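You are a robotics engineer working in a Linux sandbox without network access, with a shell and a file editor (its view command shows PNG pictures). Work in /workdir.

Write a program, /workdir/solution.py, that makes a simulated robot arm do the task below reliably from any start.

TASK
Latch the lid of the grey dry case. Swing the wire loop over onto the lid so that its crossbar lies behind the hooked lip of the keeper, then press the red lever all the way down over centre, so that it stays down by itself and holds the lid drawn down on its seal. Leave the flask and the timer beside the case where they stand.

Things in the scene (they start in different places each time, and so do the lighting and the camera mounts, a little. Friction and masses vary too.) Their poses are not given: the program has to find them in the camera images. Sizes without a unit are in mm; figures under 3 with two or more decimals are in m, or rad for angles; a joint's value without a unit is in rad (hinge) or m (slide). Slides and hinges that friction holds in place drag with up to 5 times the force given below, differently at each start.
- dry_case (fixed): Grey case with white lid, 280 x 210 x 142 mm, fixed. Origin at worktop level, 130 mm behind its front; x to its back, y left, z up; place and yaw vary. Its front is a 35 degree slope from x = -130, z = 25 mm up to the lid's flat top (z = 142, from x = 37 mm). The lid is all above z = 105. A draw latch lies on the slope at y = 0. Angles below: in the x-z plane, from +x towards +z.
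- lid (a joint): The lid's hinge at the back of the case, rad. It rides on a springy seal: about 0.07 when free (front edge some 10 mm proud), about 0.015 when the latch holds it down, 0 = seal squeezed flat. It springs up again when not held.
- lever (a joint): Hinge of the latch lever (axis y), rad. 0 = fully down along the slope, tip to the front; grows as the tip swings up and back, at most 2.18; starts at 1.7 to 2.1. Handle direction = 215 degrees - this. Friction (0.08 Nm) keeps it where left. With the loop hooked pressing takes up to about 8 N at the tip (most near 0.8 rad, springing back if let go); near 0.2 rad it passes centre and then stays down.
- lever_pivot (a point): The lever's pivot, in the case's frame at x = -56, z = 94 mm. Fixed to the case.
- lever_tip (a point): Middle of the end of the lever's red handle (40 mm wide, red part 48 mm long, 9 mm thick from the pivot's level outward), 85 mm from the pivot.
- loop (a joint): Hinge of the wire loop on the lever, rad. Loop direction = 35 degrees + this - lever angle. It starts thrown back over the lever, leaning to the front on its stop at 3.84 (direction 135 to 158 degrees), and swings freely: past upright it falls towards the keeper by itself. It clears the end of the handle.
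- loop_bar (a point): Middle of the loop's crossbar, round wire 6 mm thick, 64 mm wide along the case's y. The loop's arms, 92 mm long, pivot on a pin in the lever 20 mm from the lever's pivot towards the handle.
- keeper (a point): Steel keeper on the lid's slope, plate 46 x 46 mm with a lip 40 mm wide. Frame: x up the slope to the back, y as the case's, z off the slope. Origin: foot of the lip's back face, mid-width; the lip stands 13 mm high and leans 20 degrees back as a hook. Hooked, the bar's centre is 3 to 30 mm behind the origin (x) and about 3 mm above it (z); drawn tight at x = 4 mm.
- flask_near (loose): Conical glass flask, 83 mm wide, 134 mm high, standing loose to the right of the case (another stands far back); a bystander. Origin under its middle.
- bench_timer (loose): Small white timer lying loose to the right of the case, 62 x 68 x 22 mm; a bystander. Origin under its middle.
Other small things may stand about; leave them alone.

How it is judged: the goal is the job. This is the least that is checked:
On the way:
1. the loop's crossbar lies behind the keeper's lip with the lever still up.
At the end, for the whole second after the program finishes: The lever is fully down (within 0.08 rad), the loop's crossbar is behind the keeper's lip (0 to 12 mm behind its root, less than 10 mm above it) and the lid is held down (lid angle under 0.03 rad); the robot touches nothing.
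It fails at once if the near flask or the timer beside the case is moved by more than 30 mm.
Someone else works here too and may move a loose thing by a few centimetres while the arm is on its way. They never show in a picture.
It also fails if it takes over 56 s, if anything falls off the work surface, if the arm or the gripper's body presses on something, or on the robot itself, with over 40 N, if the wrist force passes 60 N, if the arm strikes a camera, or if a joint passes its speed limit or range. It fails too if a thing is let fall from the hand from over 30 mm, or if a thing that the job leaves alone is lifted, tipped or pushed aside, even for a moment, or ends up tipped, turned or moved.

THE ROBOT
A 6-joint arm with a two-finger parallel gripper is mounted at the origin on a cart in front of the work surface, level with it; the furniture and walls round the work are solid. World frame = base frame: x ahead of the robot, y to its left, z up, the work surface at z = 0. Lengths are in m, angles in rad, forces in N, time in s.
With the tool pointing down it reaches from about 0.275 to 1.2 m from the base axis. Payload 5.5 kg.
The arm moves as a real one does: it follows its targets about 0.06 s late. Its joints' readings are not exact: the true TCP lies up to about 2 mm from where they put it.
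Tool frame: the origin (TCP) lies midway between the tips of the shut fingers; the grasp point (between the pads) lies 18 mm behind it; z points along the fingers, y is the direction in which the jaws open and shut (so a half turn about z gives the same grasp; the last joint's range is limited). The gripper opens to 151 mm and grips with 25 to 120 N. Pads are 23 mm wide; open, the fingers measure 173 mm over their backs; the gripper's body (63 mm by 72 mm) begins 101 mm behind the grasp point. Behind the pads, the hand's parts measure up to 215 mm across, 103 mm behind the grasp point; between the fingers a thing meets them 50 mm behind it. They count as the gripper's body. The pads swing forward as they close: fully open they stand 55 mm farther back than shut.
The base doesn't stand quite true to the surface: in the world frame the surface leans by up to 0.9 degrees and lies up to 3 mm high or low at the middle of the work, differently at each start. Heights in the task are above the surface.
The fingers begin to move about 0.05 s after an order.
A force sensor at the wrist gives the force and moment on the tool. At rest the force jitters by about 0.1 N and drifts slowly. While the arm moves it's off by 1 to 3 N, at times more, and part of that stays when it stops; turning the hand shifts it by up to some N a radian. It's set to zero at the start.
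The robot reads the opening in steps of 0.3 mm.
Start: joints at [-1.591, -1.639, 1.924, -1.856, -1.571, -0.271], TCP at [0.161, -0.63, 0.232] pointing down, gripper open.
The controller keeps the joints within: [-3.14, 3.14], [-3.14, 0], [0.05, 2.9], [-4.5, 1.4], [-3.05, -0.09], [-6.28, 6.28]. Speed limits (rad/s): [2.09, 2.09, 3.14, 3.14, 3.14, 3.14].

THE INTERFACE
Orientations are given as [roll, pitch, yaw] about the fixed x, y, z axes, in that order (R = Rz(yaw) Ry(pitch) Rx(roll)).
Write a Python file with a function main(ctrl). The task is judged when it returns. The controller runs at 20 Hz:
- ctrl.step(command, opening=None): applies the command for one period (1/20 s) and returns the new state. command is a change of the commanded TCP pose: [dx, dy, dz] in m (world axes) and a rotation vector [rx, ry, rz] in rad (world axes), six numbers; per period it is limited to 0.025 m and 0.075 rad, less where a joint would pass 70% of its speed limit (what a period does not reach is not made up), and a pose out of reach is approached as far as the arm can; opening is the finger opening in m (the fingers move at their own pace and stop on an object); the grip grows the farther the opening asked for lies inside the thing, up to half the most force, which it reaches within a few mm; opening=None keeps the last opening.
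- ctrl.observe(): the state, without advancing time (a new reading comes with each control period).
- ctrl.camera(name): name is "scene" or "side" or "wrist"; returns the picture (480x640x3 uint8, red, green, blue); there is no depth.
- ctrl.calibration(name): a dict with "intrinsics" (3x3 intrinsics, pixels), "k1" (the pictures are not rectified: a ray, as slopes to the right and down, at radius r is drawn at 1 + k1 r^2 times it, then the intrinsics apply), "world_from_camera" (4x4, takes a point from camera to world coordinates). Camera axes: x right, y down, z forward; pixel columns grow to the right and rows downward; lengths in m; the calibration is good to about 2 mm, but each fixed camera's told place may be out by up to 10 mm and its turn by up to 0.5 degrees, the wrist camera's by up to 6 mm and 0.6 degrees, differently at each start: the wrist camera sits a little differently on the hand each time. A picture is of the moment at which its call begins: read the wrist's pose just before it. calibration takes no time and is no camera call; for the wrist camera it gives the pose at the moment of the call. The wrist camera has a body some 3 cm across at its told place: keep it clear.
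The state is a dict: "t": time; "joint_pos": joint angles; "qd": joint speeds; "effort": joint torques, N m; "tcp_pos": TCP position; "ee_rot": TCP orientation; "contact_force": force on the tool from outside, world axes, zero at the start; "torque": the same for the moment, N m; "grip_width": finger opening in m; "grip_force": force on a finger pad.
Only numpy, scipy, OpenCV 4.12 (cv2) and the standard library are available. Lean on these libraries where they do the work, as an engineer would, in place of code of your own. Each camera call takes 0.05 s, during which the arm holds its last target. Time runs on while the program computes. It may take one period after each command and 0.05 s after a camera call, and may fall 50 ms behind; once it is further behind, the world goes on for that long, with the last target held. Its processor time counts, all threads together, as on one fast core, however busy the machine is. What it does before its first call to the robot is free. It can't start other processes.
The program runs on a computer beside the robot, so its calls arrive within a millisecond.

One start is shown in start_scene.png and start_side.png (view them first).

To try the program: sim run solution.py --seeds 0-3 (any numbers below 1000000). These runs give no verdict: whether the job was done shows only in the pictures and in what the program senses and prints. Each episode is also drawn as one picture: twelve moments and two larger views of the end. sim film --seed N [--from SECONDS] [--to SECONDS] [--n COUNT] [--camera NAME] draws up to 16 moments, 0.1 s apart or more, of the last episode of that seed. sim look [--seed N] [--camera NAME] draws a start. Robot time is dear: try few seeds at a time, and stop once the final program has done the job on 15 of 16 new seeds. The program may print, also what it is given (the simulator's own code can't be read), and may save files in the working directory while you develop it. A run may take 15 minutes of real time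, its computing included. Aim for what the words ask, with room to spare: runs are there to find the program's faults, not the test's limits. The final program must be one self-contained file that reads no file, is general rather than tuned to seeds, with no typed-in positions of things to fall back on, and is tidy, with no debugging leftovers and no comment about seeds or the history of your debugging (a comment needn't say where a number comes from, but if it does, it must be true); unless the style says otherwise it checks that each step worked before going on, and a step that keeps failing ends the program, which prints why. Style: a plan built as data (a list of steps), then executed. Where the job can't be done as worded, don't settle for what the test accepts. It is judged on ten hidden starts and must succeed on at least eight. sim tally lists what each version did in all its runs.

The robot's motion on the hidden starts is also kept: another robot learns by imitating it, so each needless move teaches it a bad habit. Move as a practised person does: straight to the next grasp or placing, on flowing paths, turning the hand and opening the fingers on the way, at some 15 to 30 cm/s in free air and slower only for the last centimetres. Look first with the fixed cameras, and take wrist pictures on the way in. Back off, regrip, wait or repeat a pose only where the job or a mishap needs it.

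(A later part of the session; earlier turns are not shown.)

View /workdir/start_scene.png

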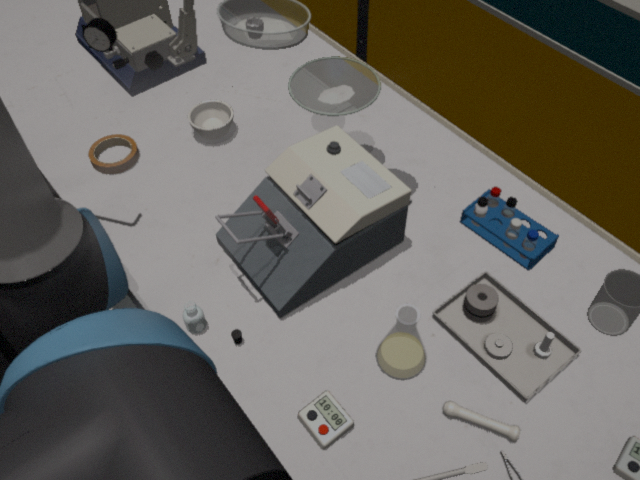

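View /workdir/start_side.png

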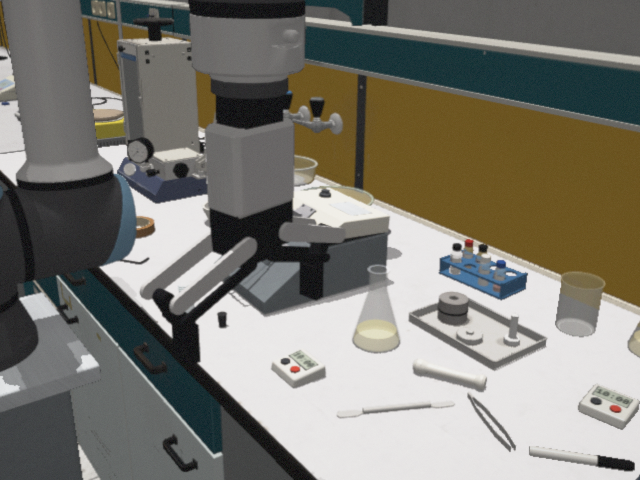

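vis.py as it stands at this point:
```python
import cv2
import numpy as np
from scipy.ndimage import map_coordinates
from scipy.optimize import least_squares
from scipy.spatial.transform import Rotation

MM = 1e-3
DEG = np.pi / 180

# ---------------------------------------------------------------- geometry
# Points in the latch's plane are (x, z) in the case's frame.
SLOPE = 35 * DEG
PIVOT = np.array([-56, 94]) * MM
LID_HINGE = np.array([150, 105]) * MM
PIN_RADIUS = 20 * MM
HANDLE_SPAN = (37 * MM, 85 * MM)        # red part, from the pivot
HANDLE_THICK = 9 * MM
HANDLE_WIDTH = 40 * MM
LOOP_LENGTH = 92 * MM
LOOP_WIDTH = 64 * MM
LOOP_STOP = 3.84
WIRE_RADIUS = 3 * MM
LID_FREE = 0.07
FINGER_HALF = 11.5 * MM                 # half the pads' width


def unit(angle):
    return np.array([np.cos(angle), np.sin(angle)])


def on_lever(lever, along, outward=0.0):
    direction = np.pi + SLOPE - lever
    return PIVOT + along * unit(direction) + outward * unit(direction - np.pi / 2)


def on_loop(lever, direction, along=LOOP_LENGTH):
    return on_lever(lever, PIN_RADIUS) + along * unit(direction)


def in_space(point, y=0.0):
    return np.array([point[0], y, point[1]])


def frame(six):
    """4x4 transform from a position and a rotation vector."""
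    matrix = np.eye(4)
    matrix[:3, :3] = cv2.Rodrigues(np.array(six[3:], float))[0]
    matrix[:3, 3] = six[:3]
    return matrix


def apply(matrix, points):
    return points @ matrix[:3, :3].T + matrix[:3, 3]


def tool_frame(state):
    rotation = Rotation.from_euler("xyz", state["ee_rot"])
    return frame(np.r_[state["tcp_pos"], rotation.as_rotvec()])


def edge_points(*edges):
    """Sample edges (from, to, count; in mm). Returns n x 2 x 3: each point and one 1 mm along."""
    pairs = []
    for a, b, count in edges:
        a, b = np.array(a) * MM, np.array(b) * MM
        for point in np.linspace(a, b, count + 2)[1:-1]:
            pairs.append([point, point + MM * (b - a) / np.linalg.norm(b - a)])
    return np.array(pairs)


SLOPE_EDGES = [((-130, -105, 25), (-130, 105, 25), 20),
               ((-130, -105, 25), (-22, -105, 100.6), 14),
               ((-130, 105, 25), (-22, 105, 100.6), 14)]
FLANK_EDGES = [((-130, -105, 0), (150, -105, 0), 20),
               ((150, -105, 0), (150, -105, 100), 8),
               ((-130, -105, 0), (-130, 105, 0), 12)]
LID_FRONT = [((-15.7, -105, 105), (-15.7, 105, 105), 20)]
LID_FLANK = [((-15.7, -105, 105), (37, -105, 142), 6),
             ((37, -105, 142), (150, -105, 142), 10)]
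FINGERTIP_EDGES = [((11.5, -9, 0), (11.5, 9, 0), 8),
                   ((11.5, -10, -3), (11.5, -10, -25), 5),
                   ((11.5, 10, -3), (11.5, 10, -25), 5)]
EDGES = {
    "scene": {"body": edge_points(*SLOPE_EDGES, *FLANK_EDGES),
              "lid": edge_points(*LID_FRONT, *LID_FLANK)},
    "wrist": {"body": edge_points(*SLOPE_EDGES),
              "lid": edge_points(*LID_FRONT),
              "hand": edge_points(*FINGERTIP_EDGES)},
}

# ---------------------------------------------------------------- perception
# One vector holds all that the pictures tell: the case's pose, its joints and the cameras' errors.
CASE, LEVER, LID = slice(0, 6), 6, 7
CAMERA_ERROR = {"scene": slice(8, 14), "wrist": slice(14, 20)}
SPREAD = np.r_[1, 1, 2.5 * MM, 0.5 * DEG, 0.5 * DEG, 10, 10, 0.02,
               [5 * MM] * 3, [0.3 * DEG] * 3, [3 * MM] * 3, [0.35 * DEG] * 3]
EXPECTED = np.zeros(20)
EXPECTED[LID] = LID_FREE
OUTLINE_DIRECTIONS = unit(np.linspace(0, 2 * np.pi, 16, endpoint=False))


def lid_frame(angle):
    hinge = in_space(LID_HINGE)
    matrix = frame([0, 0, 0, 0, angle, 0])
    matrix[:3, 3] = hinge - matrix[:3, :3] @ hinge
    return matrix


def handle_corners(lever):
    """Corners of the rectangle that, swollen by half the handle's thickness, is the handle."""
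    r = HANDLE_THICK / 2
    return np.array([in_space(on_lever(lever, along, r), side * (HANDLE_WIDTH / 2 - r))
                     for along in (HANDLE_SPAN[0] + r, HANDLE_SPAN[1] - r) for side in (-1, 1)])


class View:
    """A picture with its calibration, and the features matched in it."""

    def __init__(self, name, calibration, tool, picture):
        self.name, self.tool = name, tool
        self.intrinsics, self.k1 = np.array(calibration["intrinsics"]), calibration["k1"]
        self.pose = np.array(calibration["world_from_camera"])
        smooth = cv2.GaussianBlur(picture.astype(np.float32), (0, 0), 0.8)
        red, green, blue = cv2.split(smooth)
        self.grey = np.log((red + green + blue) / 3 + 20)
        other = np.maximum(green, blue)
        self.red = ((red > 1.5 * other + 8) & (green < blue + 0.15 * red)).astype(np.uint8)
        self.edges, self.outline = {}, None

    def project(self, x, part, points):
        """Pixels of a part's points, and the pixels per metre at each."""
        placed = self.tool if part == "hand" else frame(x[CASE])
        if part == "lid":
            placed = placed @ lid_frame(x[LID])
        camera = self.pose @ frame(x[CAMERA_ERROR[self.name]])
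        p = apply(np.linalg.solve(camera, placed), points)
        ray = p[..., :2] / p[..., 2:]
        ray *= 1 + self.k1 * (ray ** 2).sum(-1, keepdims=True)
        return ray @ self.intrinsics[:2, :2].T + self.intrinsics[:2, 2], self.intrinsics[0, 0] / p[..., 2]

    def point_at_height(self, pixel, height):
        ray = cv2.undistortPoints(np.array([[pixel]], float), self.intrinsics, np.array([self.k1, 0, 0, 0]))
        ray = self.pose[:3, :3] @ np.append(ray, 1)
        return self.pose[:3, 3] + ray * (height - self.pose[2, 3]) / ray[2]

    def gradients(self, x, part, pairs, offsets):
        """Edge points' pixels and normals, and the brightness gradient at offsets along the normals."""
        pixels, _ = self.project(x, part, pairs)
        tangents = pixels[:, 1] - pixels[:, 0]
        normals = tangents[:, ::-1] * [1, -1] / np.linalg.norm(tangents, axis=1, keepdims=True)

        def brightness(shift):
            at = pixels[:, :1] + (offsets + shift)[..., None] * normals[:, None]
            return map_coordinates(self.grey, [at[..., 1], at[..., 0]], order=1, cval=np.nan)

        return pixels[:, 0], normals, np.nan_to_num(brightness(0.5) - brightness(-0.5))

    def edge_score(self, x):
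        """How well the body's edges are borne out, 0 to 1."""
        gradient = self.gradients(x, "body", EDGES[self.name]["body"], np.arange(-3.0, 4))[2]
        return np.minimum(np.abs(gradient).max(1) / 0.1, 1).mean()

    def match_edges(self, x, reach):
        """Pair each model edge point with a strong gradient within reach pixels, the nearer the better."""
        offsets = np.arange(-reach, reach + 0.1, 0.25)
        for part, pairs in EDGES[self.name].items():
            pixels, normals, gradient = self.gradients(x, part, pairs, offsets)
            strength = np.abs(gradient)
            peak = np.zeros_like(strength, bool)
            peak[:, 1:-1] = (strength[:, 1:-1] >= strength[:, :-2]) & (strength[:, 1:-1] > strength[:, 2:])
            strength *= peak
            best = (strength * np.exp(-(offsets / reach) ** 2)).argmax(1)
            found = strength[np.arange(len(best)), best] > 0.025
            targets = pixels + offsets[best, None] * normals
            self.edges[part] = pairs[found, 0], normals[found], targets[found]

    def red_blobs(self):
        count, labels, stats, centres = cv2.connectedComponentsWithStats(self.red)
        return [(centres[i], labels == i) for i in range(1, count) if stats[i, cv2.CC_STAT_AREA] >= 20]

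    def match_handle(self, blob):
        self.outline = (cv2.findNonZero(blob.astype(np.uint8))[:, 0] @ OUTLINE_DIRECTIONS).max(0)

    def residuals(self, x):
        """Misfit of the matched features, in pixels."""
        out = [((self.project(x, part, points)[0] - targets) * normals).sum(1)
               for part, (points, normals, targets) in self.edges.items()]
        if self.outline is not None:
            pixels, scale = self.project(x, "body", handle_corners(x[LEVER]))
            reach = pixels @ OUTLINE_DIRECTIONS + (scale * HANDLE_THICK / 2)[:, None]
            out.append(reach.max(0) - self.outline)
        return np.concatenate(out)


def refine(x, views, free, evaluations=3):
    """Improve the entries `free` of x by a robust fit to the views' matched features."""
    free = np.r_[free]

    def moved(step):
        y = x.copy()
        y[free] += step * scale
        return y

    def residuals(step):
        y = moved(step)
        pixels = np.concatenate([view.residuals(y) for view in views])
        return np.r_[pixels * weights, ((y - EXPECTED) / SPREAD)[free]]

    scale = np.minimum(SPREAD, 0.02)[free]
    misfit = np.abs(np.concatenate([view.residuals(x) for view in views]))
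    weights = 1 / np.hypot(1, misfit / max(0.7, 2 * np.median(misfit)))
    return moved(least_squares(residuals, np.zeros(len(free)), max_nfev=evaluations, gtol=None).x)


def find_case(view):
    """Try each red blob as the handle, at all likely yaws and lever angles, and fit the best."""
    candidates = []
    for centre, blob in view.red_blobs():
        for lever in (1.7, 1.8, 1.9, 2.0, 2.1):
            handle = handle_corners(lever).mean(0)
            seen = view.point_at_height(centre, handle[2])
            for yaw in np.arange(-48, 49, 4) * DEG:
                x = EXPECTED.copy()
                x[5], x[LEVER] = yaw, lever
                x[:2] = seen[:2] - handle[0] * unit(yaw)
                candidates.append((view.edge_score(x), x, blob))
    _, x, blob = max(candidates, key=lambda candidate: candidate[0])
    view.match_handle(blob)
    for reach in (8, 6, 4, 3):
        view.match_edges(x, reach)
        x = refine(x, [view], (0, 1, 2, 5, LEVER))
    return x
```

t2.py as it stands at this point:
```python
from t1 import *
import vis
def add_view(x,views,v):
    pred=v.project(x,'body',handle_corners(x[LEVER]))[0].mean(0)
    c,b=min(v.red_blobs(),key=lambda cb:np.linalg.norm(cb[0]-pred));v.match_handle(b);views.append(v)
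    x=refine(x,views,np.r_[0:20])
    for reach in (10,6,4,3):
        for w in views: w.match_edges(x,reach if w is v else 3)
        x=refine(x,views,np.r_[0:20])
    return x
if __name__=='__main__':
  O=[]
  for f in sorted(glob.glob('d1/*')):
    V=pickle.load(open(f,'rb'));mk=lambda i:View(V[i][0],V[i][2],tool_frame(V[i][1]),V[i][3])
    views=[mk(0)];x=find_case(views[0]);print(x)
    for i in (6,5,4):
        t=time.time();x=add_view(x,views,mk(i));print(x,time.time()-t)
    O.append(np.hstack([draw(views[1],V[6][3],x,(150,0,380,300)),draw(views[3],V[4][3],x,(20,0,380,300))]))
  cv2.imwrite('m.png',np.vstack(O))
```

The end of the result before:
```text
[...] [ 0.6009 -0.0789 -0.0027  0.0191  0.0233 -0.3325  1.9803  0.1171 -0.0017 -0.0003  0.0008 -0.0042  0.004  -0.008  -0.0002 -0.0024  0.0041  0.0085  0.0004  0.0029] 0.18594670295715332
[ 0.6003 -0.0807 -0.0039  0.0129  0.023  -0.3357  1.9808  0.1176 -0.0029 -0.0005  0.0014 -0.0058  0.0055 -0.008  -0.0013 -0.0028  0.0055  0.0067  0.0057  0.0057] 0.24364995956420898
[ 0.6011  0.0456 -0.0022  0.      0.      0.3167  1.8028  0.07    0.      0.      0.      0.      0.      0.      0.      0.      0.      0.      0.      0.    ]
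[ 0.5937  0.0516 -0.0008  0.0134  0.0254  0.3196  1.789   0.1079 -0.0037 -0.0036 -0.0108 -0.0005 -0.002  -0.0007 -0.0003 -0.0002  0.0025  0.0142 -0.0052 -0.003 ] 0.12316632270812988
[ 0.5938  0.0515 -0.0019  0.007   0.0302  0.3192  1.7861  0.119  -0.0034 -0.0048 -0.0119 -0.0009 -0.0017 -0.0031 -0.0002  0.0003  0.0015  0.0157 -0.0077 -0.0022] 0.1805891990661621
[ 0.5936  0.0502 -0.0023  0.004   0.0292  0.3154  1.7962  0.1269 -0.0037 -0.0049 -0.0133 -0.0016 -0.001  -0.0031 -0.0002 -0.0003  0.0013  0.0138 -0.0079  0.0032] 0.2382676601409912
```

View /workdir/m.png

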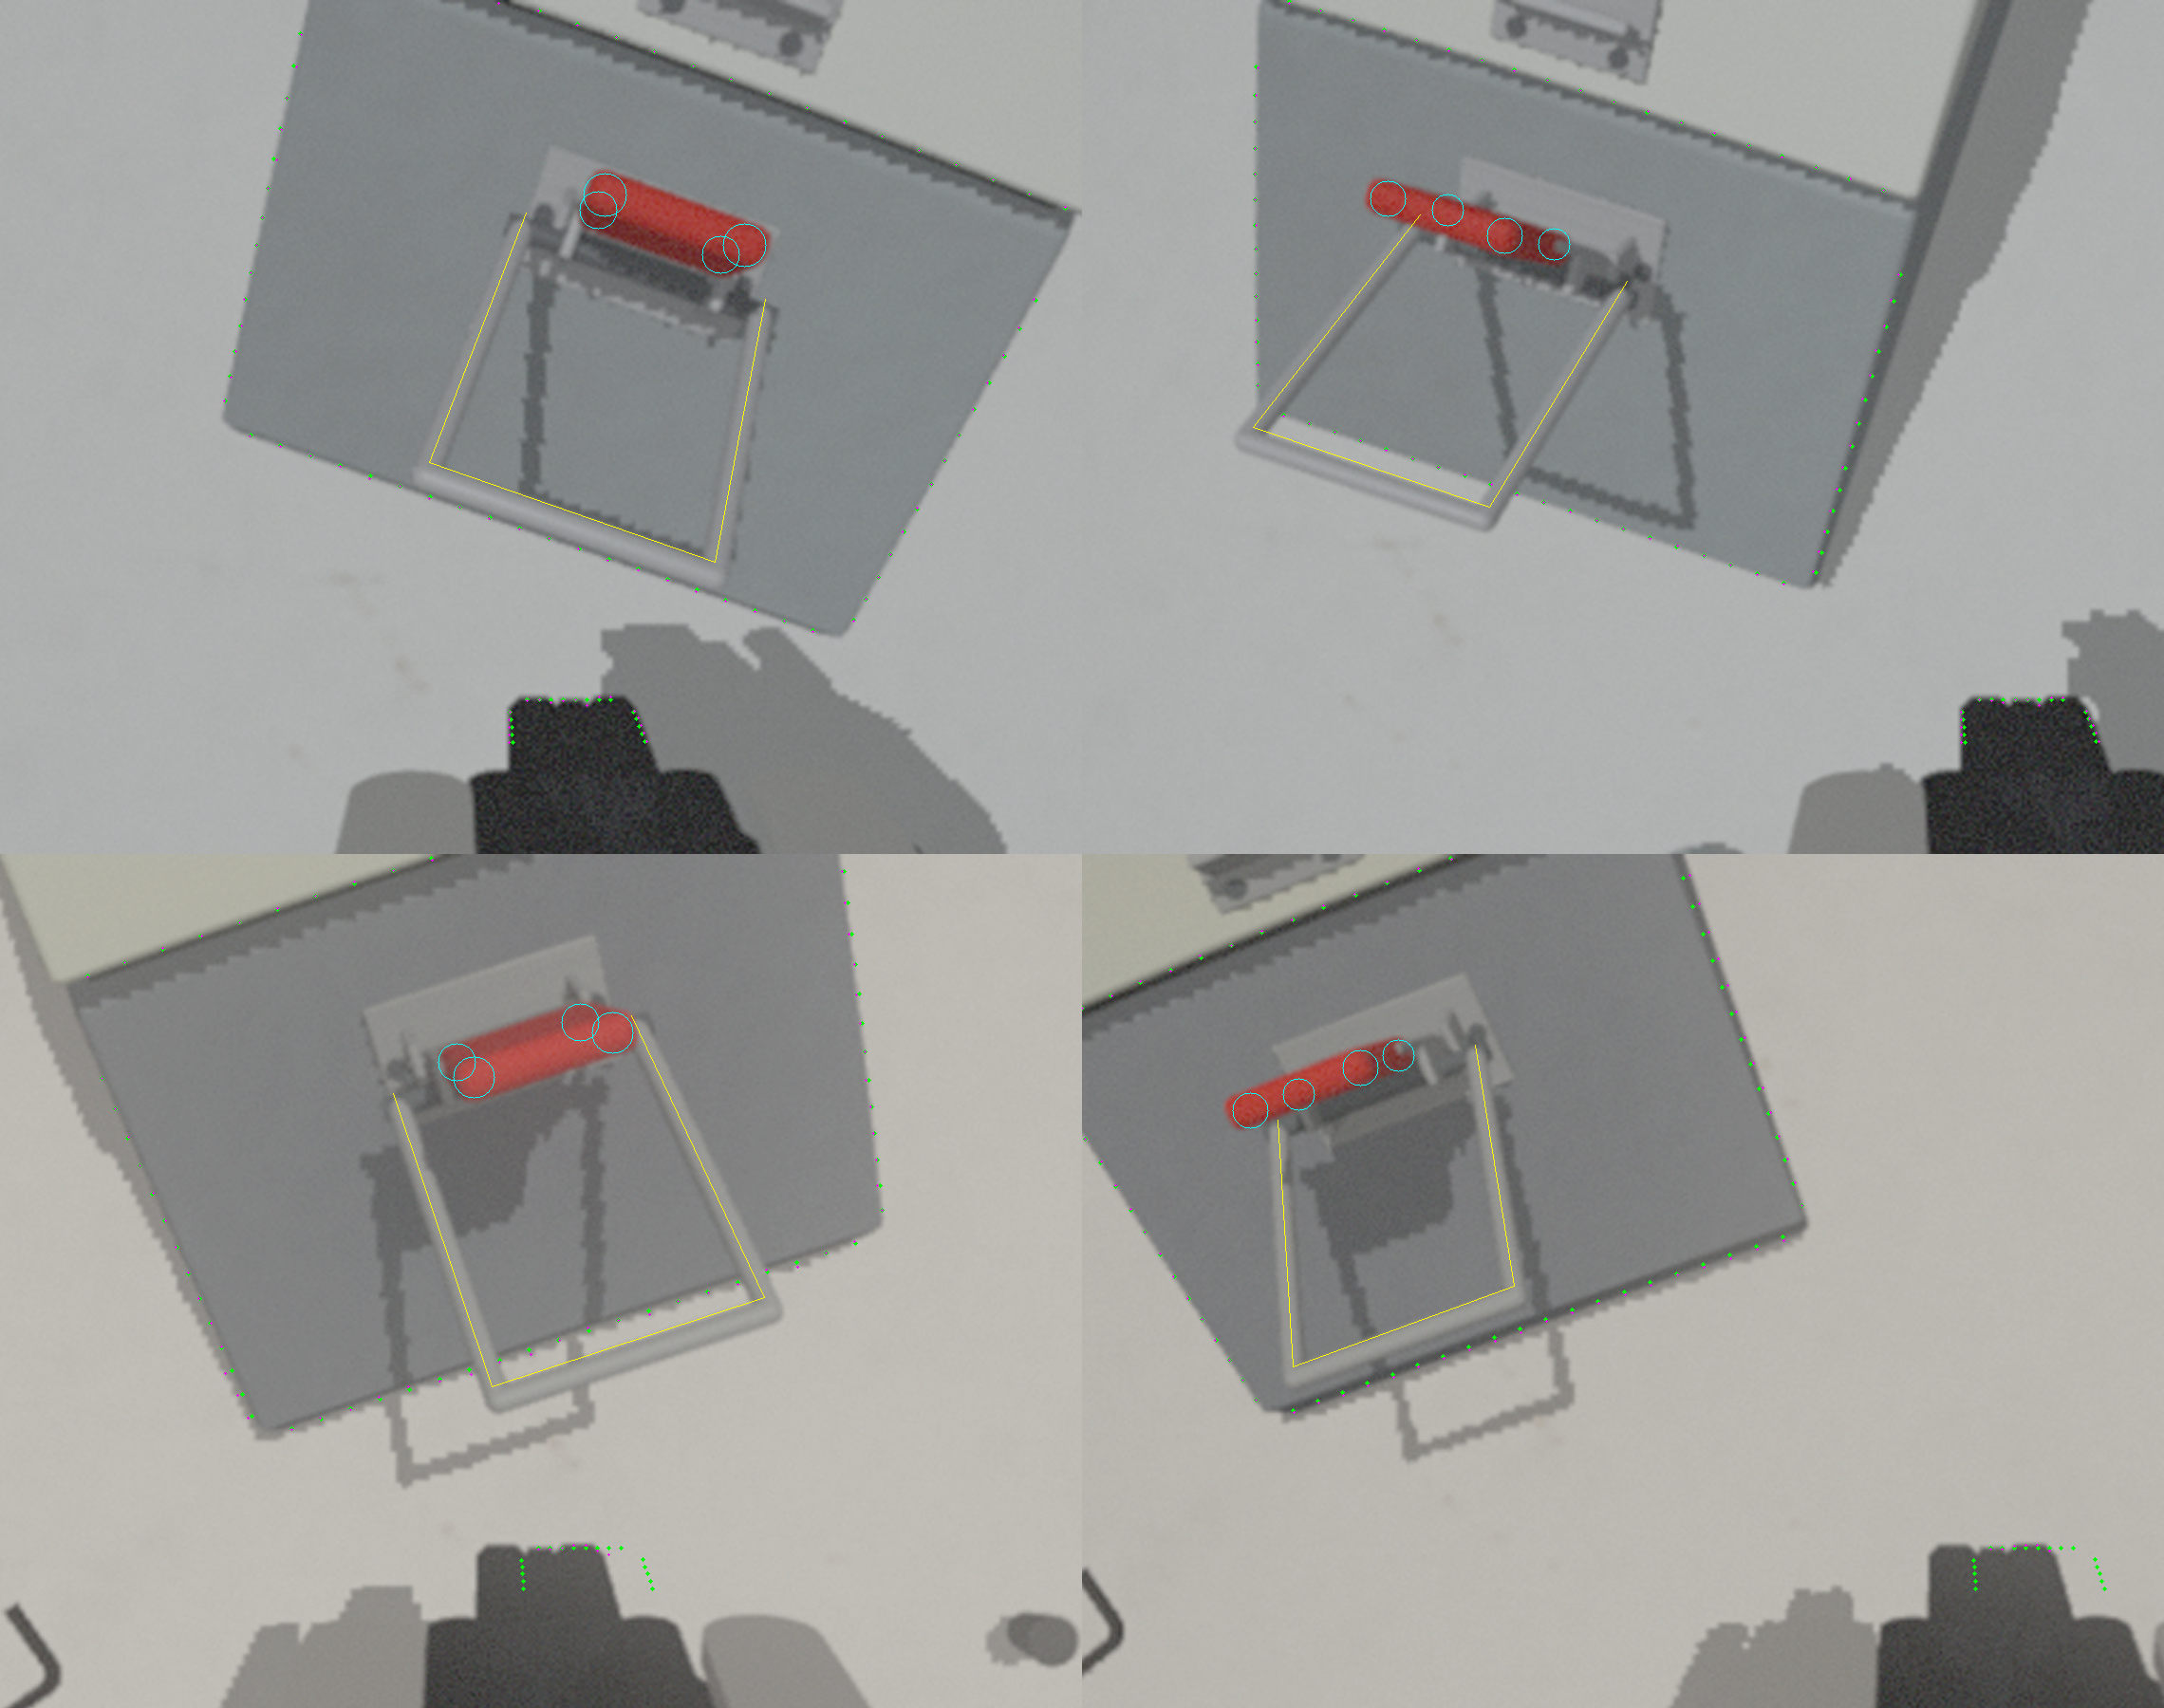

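```bash
cd /workdir; python3 - <<'E'
s=open('vis.py').read()
s=s.replace('''              "hand": edge_points(*FINGERTIP_EDGES)},
}''','''              "loop": edge_points(*LOOP_WIRES),
              "hand": edge_points(*FINGERTIP_EDGES)},
}''')
s=s.replace('''EDGES = {''','''LOOP_WIRES = [((92, -28, 0), (92, 28, 0), 12),
              ((20, -32, 0), (90, -32, 0), 10),
              ((20, 32, 0), (90, 32, 0), 10)]
EDGES = {''')
s=s.replace('''def handle_corners''','''def loop_frame(lever, hinge):
    """The loop's frame in the case's: origin on its pin, x towards the crossbar."""
    return frame([*in_space(on_lever(lever, PIN_RADIUS)), 0, -(SLOPE + hinge - lever), 0])


def handle_corners''')
s=s.replace('''        camera = self.pose''','''        if part == "loop":
            placed = placed @ loop_frame(x[LEVER], self.loop_hinge)
        camera = self.pose''')
s=s.replace('''        self.grey = np.log((red + green + blue) / 3 + 20)''','''        self.grey = red + green + blue
        self.grey /= self.grey.mean()
        self.loop_hinge = LOOP_STOP''')
s=s.replace('''        pixels, _ = self.project(x, part, pairs)
        tang''','''        pixels, scale = self.project(x, part, pairs)
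        tang''')
s=s.replace('''        return pixels[:, 0], normals, np.nan_to_num(brightness(0.5) - brightness(-0.5))''','''        def edge(shift):
            return np.abs(np.nan_to_num(brightness(shift + 0.5) - brightness(shift - 0.5)))

        if part == "loop":
            flank = WIRE_RADIUS * scale[:, :1]
            return pixels[:, 0], normals, np.sqrt(edge(flank) * edge(-flank))
        return pixels[:, 0], normals, edge(0)''')
s=s.replace('''            pixels, normals, gradient = self.gradients(x, part, pairs, offsets)
            strength = np.abs(gradient)''','''            pixels, normals, strength = self.gradients(x, part, pairs, offsets)''')
s=s.replace('''        offsets = np.arange(-reach, reach + 0.1, 0.25)
        for part, pairs in EDGES[self.name].items():
''','''        for part, pairs in EDGES[self.name].items():
            offsets = np.arange(-reach, reach + 0.1, 0.25)
''')
s=s.replace('''    def residuals(self, x):''','''    def match_fingertips(self, x):
        """First match of the black fingertips: the shift of their outline that best parts dark from bright."""
        pairs = EDGES[self.name]["hand"]
        pixels, normals, _ = self.gradients(x, "hand", pairs, np.zeros(1))
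        inside = pixels.mean(0) + [0, 10]
        outward = normals * np.sign(((pixels - inside) * normals).sum(1, keepdims=True))
        shifts = np.mgrid[-26:27, -26:27].reshape(2, -1).T
        levels = [map_coordinates(self.grey, (pixels + side * outward + shifts[:, None]).T[::-1], order=0)
                  for side in (2, -2)]
        shift = shifts[np.log((levels[0] + 0.1) / (levels[1] + 0.1)).sum(0).argmax()]
        self.edges["hand"] = pairs[:, 0], normals, pixels + shift

    def residuals(self, x):''')
open('vis.py','w').write(s)
E
sed -i 's/v.match_handle(b);views/v.match_handle(b)\n    if v.name=="wrist": v.match_fingertips(x)\n    views/' t2.py
cat > t3.py <<'E'
from t2 import *
import vis
names='ws ns fx fz wb xb lx lz wl lt wf hr'.split()
def setshape(p):
    ws,ns,fx,fz,wb,xb,lx,lz,wl,lt,wf,hr=p
    S=[((fx,-100,fz),(fx,100,fz),20),((-130,-ws,25+ns),(-22,-ws,100.6+ns),14),((-130,ws,25+ns),(-22,ws,100.6+ns),14)]
    F=[((-130,-wb,0),(150,-wb,0),20),((xb,-wb,0),(xb,-wb,100),8),((-130,-105,0),(-130,105,0),12)]
    LF=[((lx,-105,lz),(lx,105,lz),20)];LS=[((-15.7,-wl,lt-37),(37,-wl,lt),6),((37,-wl,lt),(150,-wl,lt),10)]
    H=[((11.5,-8,0),(11.5,-4,0),4),((11.5,4,0),(11.5,8,0),4),((11.5,-wf,-3),(11.5,-wf,-25),5),((11.5,wf,-3),(11.5,wf,-25),5)]
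    E=vis.EDGES;E['scene']['body']=edge_points(*S,*F);E['scene']['lid']=edge_points(*LF,*LS)
    E['wrist']['body']=edge_points(*S);E['wrist']['lid']=edge_points(*LF);E['wrist']['hand']=edge_points(*H)
p0=np.array([105,0,-130,25,105,150,-15.7,105,105,142,10.3,0.]);p=p0.copy();setshape(p)
vis.SPREAD[LID]=.003
eps=[]
for f in sorted(glob.glob('d1/*')):
    V=pickle.load(open(f,'rb'));mk=lambda i:View(V[i][0],V[i][2],tool_frame(V[i][1]),V[i][3])
    views=[mk(0)];x=find_case(views[0])
    for i in (6,5,4): x=add_view(x,views,mk(i))
    eps.append([x,views,V])
for f in sorted(glob.glob('d0/*')):
    s,d=pickle.load(open(f,'rb'));v=View('scene',d['scene'][0],tool_frame(s),d['scene'][1]);eps.append([find_case(v),[v],None])
for it in range(6):
    idx={}
    for x,views,_ in eps:
        for v in views:
            v.match_edges(x,4 if it<3 else 3)
            for part,(pts,n,t) in v.edges.items():
                idx[id(v),part]=np.linalg.norm(pts[:,None]-EDGES[v.name][part][None,:,0],axis=2).argmin(1)
    def res(z):
        setshape(z[:12]);out=[(z[:12]-p0)/5]
        for k,(x,views,_) in enumerate(eps):
            y=x+z[12+20*k:32+20*k]*.002
            for v in views:
                v.edges={pt:(EDGES[v.name][pt][idx[id(v),pt],0],n,t) for pt,(_,n,t) in v.edges.items()}
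                r=v.residuals(y);r[-16:]+=z[11]*.2
                out.append(np.sign(r)*np.sqrt(np.log1p((r/.7)**2))*.7)
            out.append((y-EXPECTED)/SPREAD)
        return np.concatenate(out)
    z=least_squares(res,np.r_[p,np.zeros(20*len(eps))],max_nfev=5).x;r=res(z);p=z[:12]
    for k,e in enumerate(eps): e[0]=e[0]+z[12+20*k:32+20*k]*.002
    print(dict(zip(names,p.round(1).tolist())),np.median(abs(r)))
O=[]
for x,views,V in eps[:2]:
    print(x,[np.median(abs(v.residuals(x))).round(2) for v in views]);print([v.residuals(x)[-16:].round(1) for v in views])
    O.append(np.hstack([draw(views[1],V[6][3],x,(200,0,320,280)),draw(views[0],V[0][3],x,(150,80,320,280))]))
cv2.imwrite('m.png',np.vstack(O))
E
OMP_NUM_THREADS=1 python3 t3.py
```

View /workdir/m.png

```text
{'ws': 104.8, 'ns': -0.3, 'fx': -132.3, 'fz': 28.9, 'wb': 102.2, 'xb': 149.4, 'lx': -12.9, 'lz': 106.3, 'wl': 102.9, 'lt': 137.7, 'wf': 10.7, 'hr': -2.7} 0.3183587064339269
{'ws': 104.7, 'ns': -1.0, 'fx': -132.2, 'fz': 28.1, 'wb': 102.6, 'xb': 149.5, 'lx': -11.7, 'lz': 105.0, 'wl': 102.7, 'lt': 137.1, 'wf': 10.7, 'hr': -3.0} 0.3123517680987122
{'ws': 104.7, 'ns': -1.3, 'fx': -132.6, 'fz': 29.5, 'wb': 102.8, 'xb': 149.9, 'lx': -12.3, 'lz': 107.2, 'wl': 103.1, 'lt': 137.6, 'wf': 10.7, 'hr': -3.0} 0.3062275653075746
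{'ws': 104.7, 'ns': -1.2, 'fx': -132.6, 'fz': 30.0, 'wb': 102.8, 'xb': 150.0, 'lx': -10.7, 'lz': 104.8, 'wl': 103.1, 'lt': 137.8, 'wf': 10.7, 'hr': -3.0} 0.2938696411224704
{'ws': 104.6, 'ns': -1.1, 'fx': -132.8, 'fz': 31.4, 'wb': 102.7, 'xb': 150.3, 'lx': -11.8, 'lz': 107.4, 'wl': 103.1, 'lt': 137.8, 'wf': 10.7, 'hr': -2.7} 0.28372569250321117
{'ws': 104.6, 'ns': -1.0, 'fx': -132.8, 'fz': 32.0, 'wb': 102.6, 'xb': 150.3, 'lx': -11.7, 'lz': 107.5, 'wl': 103.0, 'lt': 138.0, 'wf': 10.7, 'hr': -2.8} 0.2809975951935043
[ 0.5996 -0.0807  0.0016  0.0152 -0.0095 -0.3401  2.0259  0.0691 -0.0024  0.0045  0.0077 -0.0002  0.0029 -0.0096 -0.0006 -0.0071  0.0011 -0.013   0.0014  0.0117] [np.float64(0.3), np.float64(0.44), np.float64(0.32), np.float64(0.5)]
[array([ 3.3,  3.9,  3.3,  2.6,  2. ,  1.4,  1. ,  0.9,  1.1,  0.9,  1. ,  0.8,  1. ,  0.6,  0.5, -0.1]), array([ 0.9,  1.4,  2.2,  2.4,  1.4,  0.6,  0.5,  0.7,  1. , -0.3, -1.5, -2.8, -2.4, -2.2, -2.1, -1.3]), array([ 2.1,  1. ,  0.6,  0.1,  0.7,  1.7,  1. , -0.1, -0. , -1.3, -1.9, -2.5, -1.6, -0.8,  1. ,  1.1]), array([ 2.1,  0.8,  0.3,  0.1,  0.8,  2.1,  1.2, -0.2, -1.3, -2.2, -2.7, -2.9, -1.6,  1. ,  1.2,  1.8])]
[ 0.5929  0.0425  0.0011  0.0043  0.0188  0.3176  1.7959  0.0711 -0.0014  0.0003 -0.002  -0.0003 -0.0014 -0.001   0.0059 -0.001   0.0001  0.0075 -0.0046  0.0064] [np.float64(0.28), np.float64(0.33), np.float64(0.28), np.float64(0.53)]
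[array([ 0.9,  0.3,  0. , -0.4, -0.4, -0.3,  0.5,  0.3,  0.4,  0.1,  0.2, -0.4, -0.6, -0.9, -0.4,  0.8]), array([ 0.9,  0.9,  1.2,  1.6,  1.3,  0.5,  0.1,  1.5,  1. , -0.2, -0.4, -0.1, -0.1, -1.4, -1.1,  0.2]), array([ 1.6,  1.2,  1.6,  1.6,  1.8,  0.5,  0.3,  0.1, -0.4, -1.8, -0.7, -0.1,  0.3, -0.3,  0.1,  1.1]), array([ 0.6,  0.1,  0.4,  1. ,  1.5,  0.8,  0.3, -0.7, -1.3, -2.7, -2.6, -1.9,  0.4,  0.7,  1.8,  0.8])]
```

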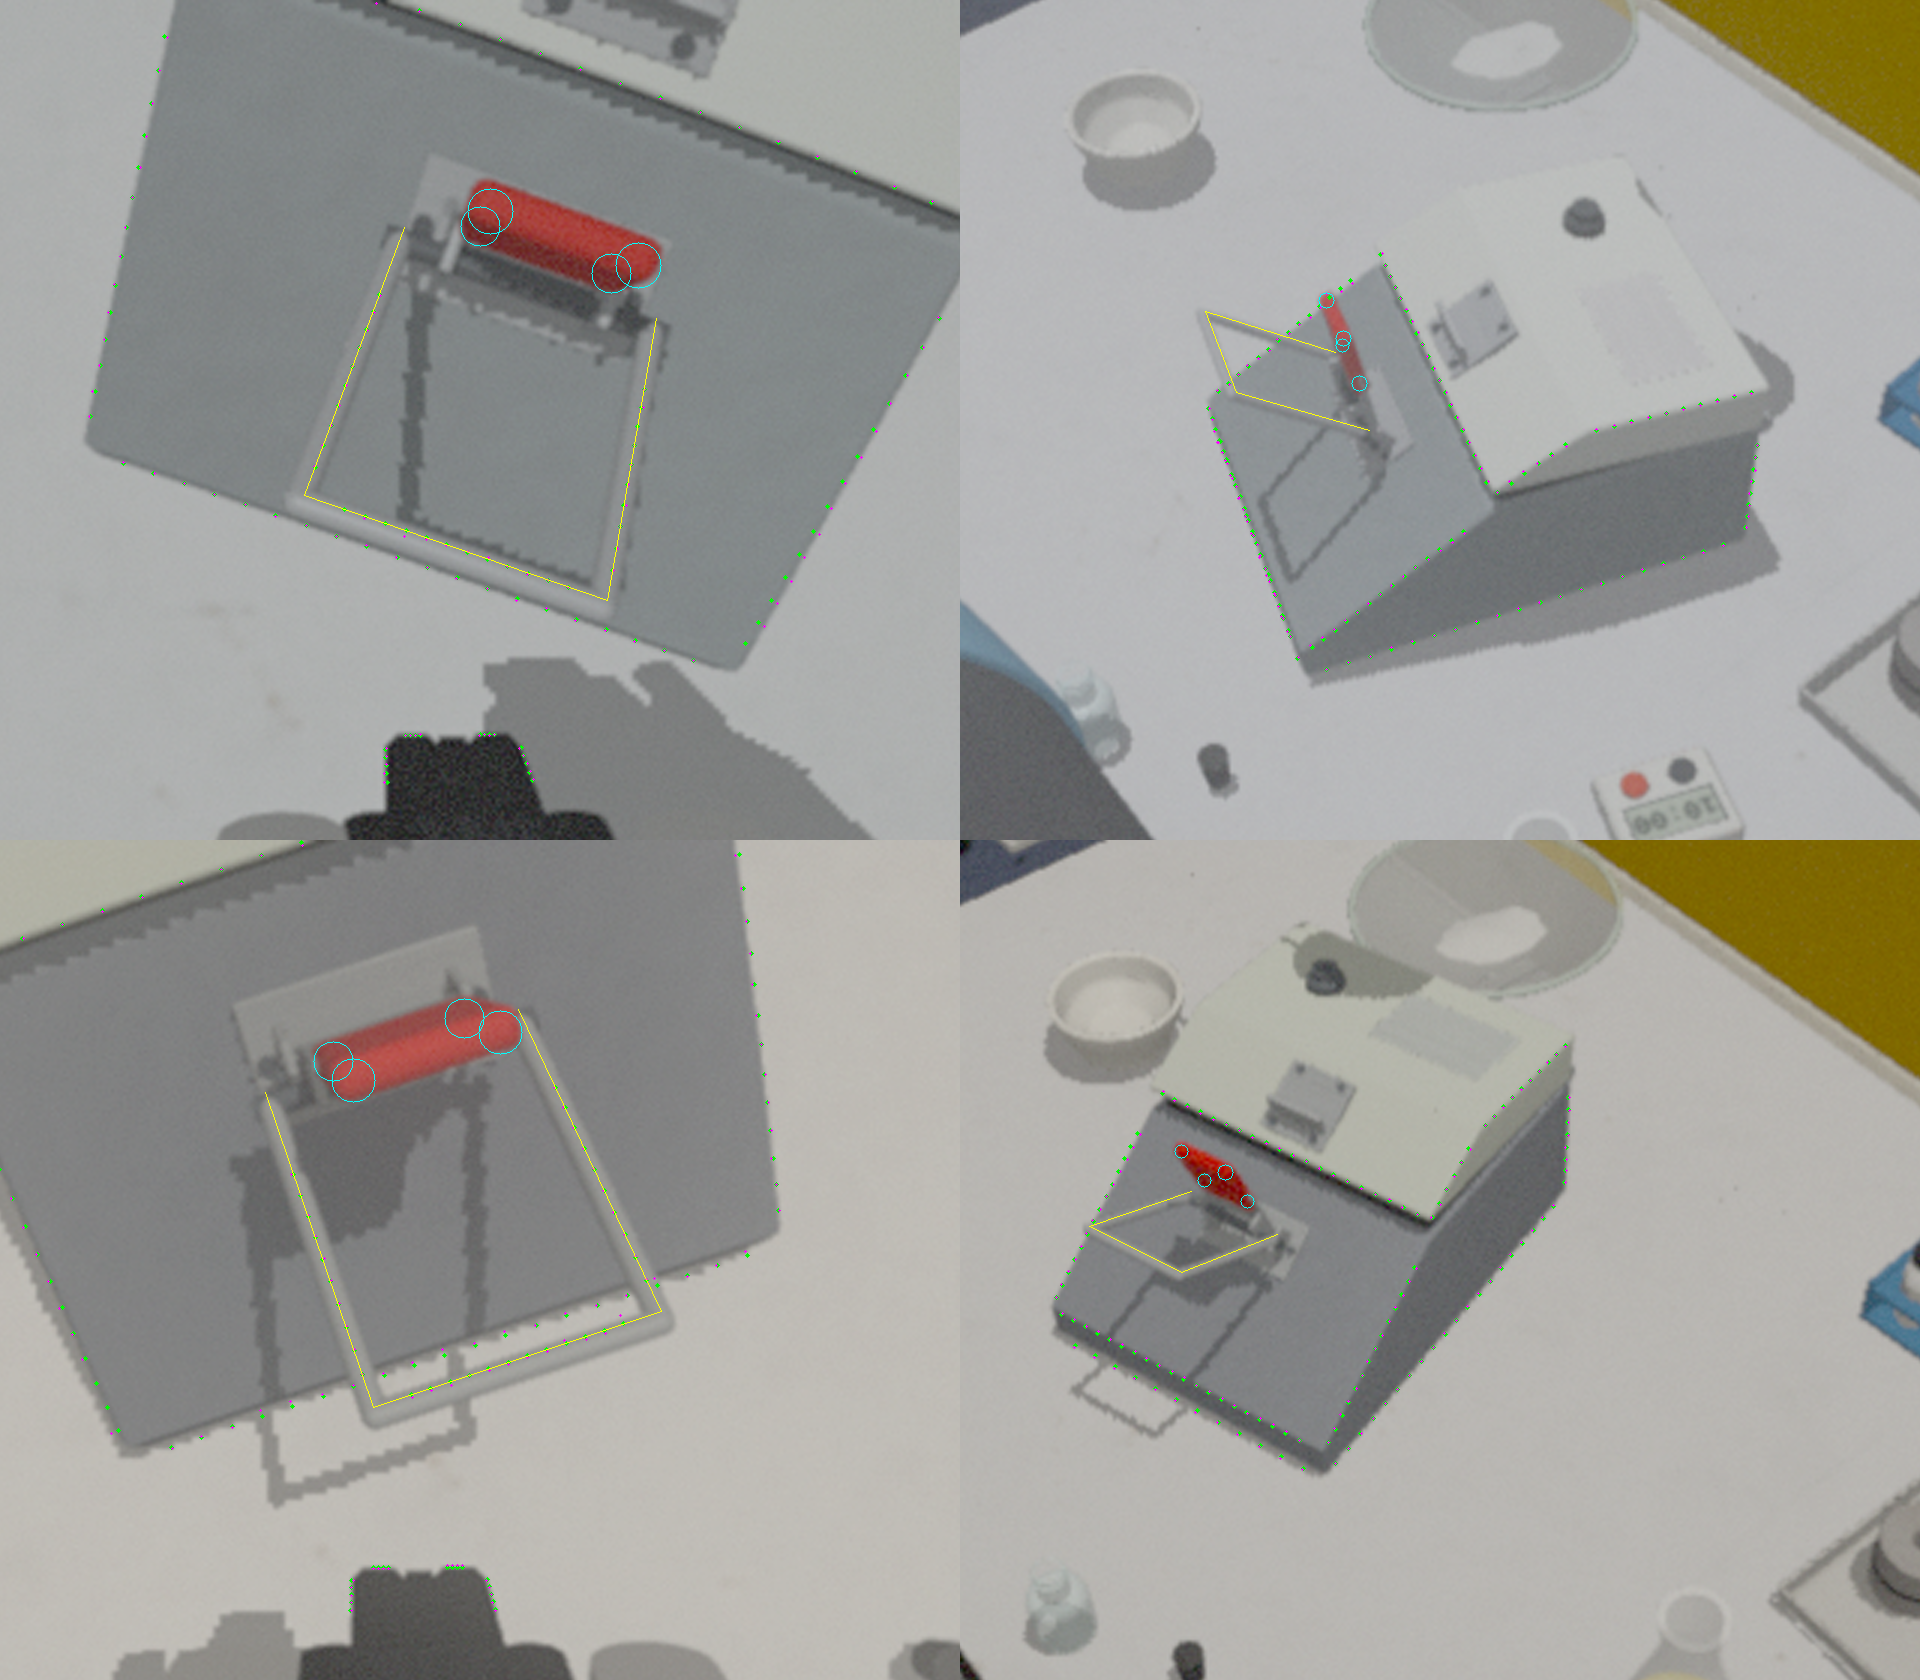

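```bash
cd /workdir; cat > t4.py <<'E'
from t2 import *
import vis
del EDGES['wrist']['lid'],EDGES['wrist']['hand']
vis.SPREAD[2]=1
O=[]
for f in sorted(glob.glob('d1/*')):
    V=pickle.load(open(f,'rb'));mk=lambda i:View(V[i][0],V[i][2],tool_frame(V[i][1]),V[i][3])
    x0=find_case(mk(0));print(x0[:8])
    for i in (4,5,6):
        v=mk(i);x=x0.copy()
        pred=v.project(x,'body',handle_corners(x[LEVER]))[0].mean(0)
        c,b=min(v.red_blobs(),key=lambda cb:np.linalg.norm(cb[0]-pred));v.match_handle(b)
        x=refine(x,[v],[0,1])
        for reach in (10,10,6,6,4,4,3,3):
            v.match_edges(x,reach);x=refine(x,[v],[0,1,2,5,6])
        print(i,x[:8],V[i][1]['tcp_pos'],V[i][1]['qd'][0],np.median(abs(v.residuals(x))))
        c=pred.astype(int);O.append(draw(v,V[i][3],x,(max(c[0]-140,0),0,260,260)))
cv2.imwrite('m.png',np.vstack([np.hstack(O[:3]),np.hstack(O[3:])]))
E
OMP_NUM_THREADS=1 python3 t4.py
```

View /workdir/m.png

```text
[ 0.5961 -0.0858  0.0149  0.      0.     -0.3535  2.0251  0.07  ]
4 [ 0.5935 -0.0831  0.0119  0.      0.     -0.3302  2.005   0.07  ] [ 0.4193 -0.1942  0.2785] 0.570207316613108 0.6137789277214388
5 [ 0.5948 -0.0813  0.0084  0.      0.     -0.3301  2.0015  0.07  ] [ 0.4392 -0.1055  0.2629] 0.4250593682174332 0.4743383199262573
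6 [ 0.5949 -0.0809  0.0094  0.      0.     -0.3303  1.9969  0.07  ] [ 0.4346 -0.0349  0.23  ] -0.001044969267162433 0.4690841224860388
[ 0.6004  0.0449 -0.0017  0.      0.      0.314   1.8096  0.07  ]
4 [0.586  0.0435 0.0029 0.     0.     0.3078 1.8573 0.07  ] [ 0.4006 -0.1519  0.2786] 0.7077438762245194 0.5004946251579755
5 [ 0.5871  0.0471 -0.0015  0.      0.      0.3275  1.8576  0.07  ] [ 0.4124 -0.0453  0.2628] 0.5577014306874414 0.7333738828861264
6 [0.5875 0.0472 0.0004 0.     0.     0.3287 1.8586 0.07  ] [0.4098 0.021  0.23  ] 0.00041844754038276703 0.8407016744679637
```

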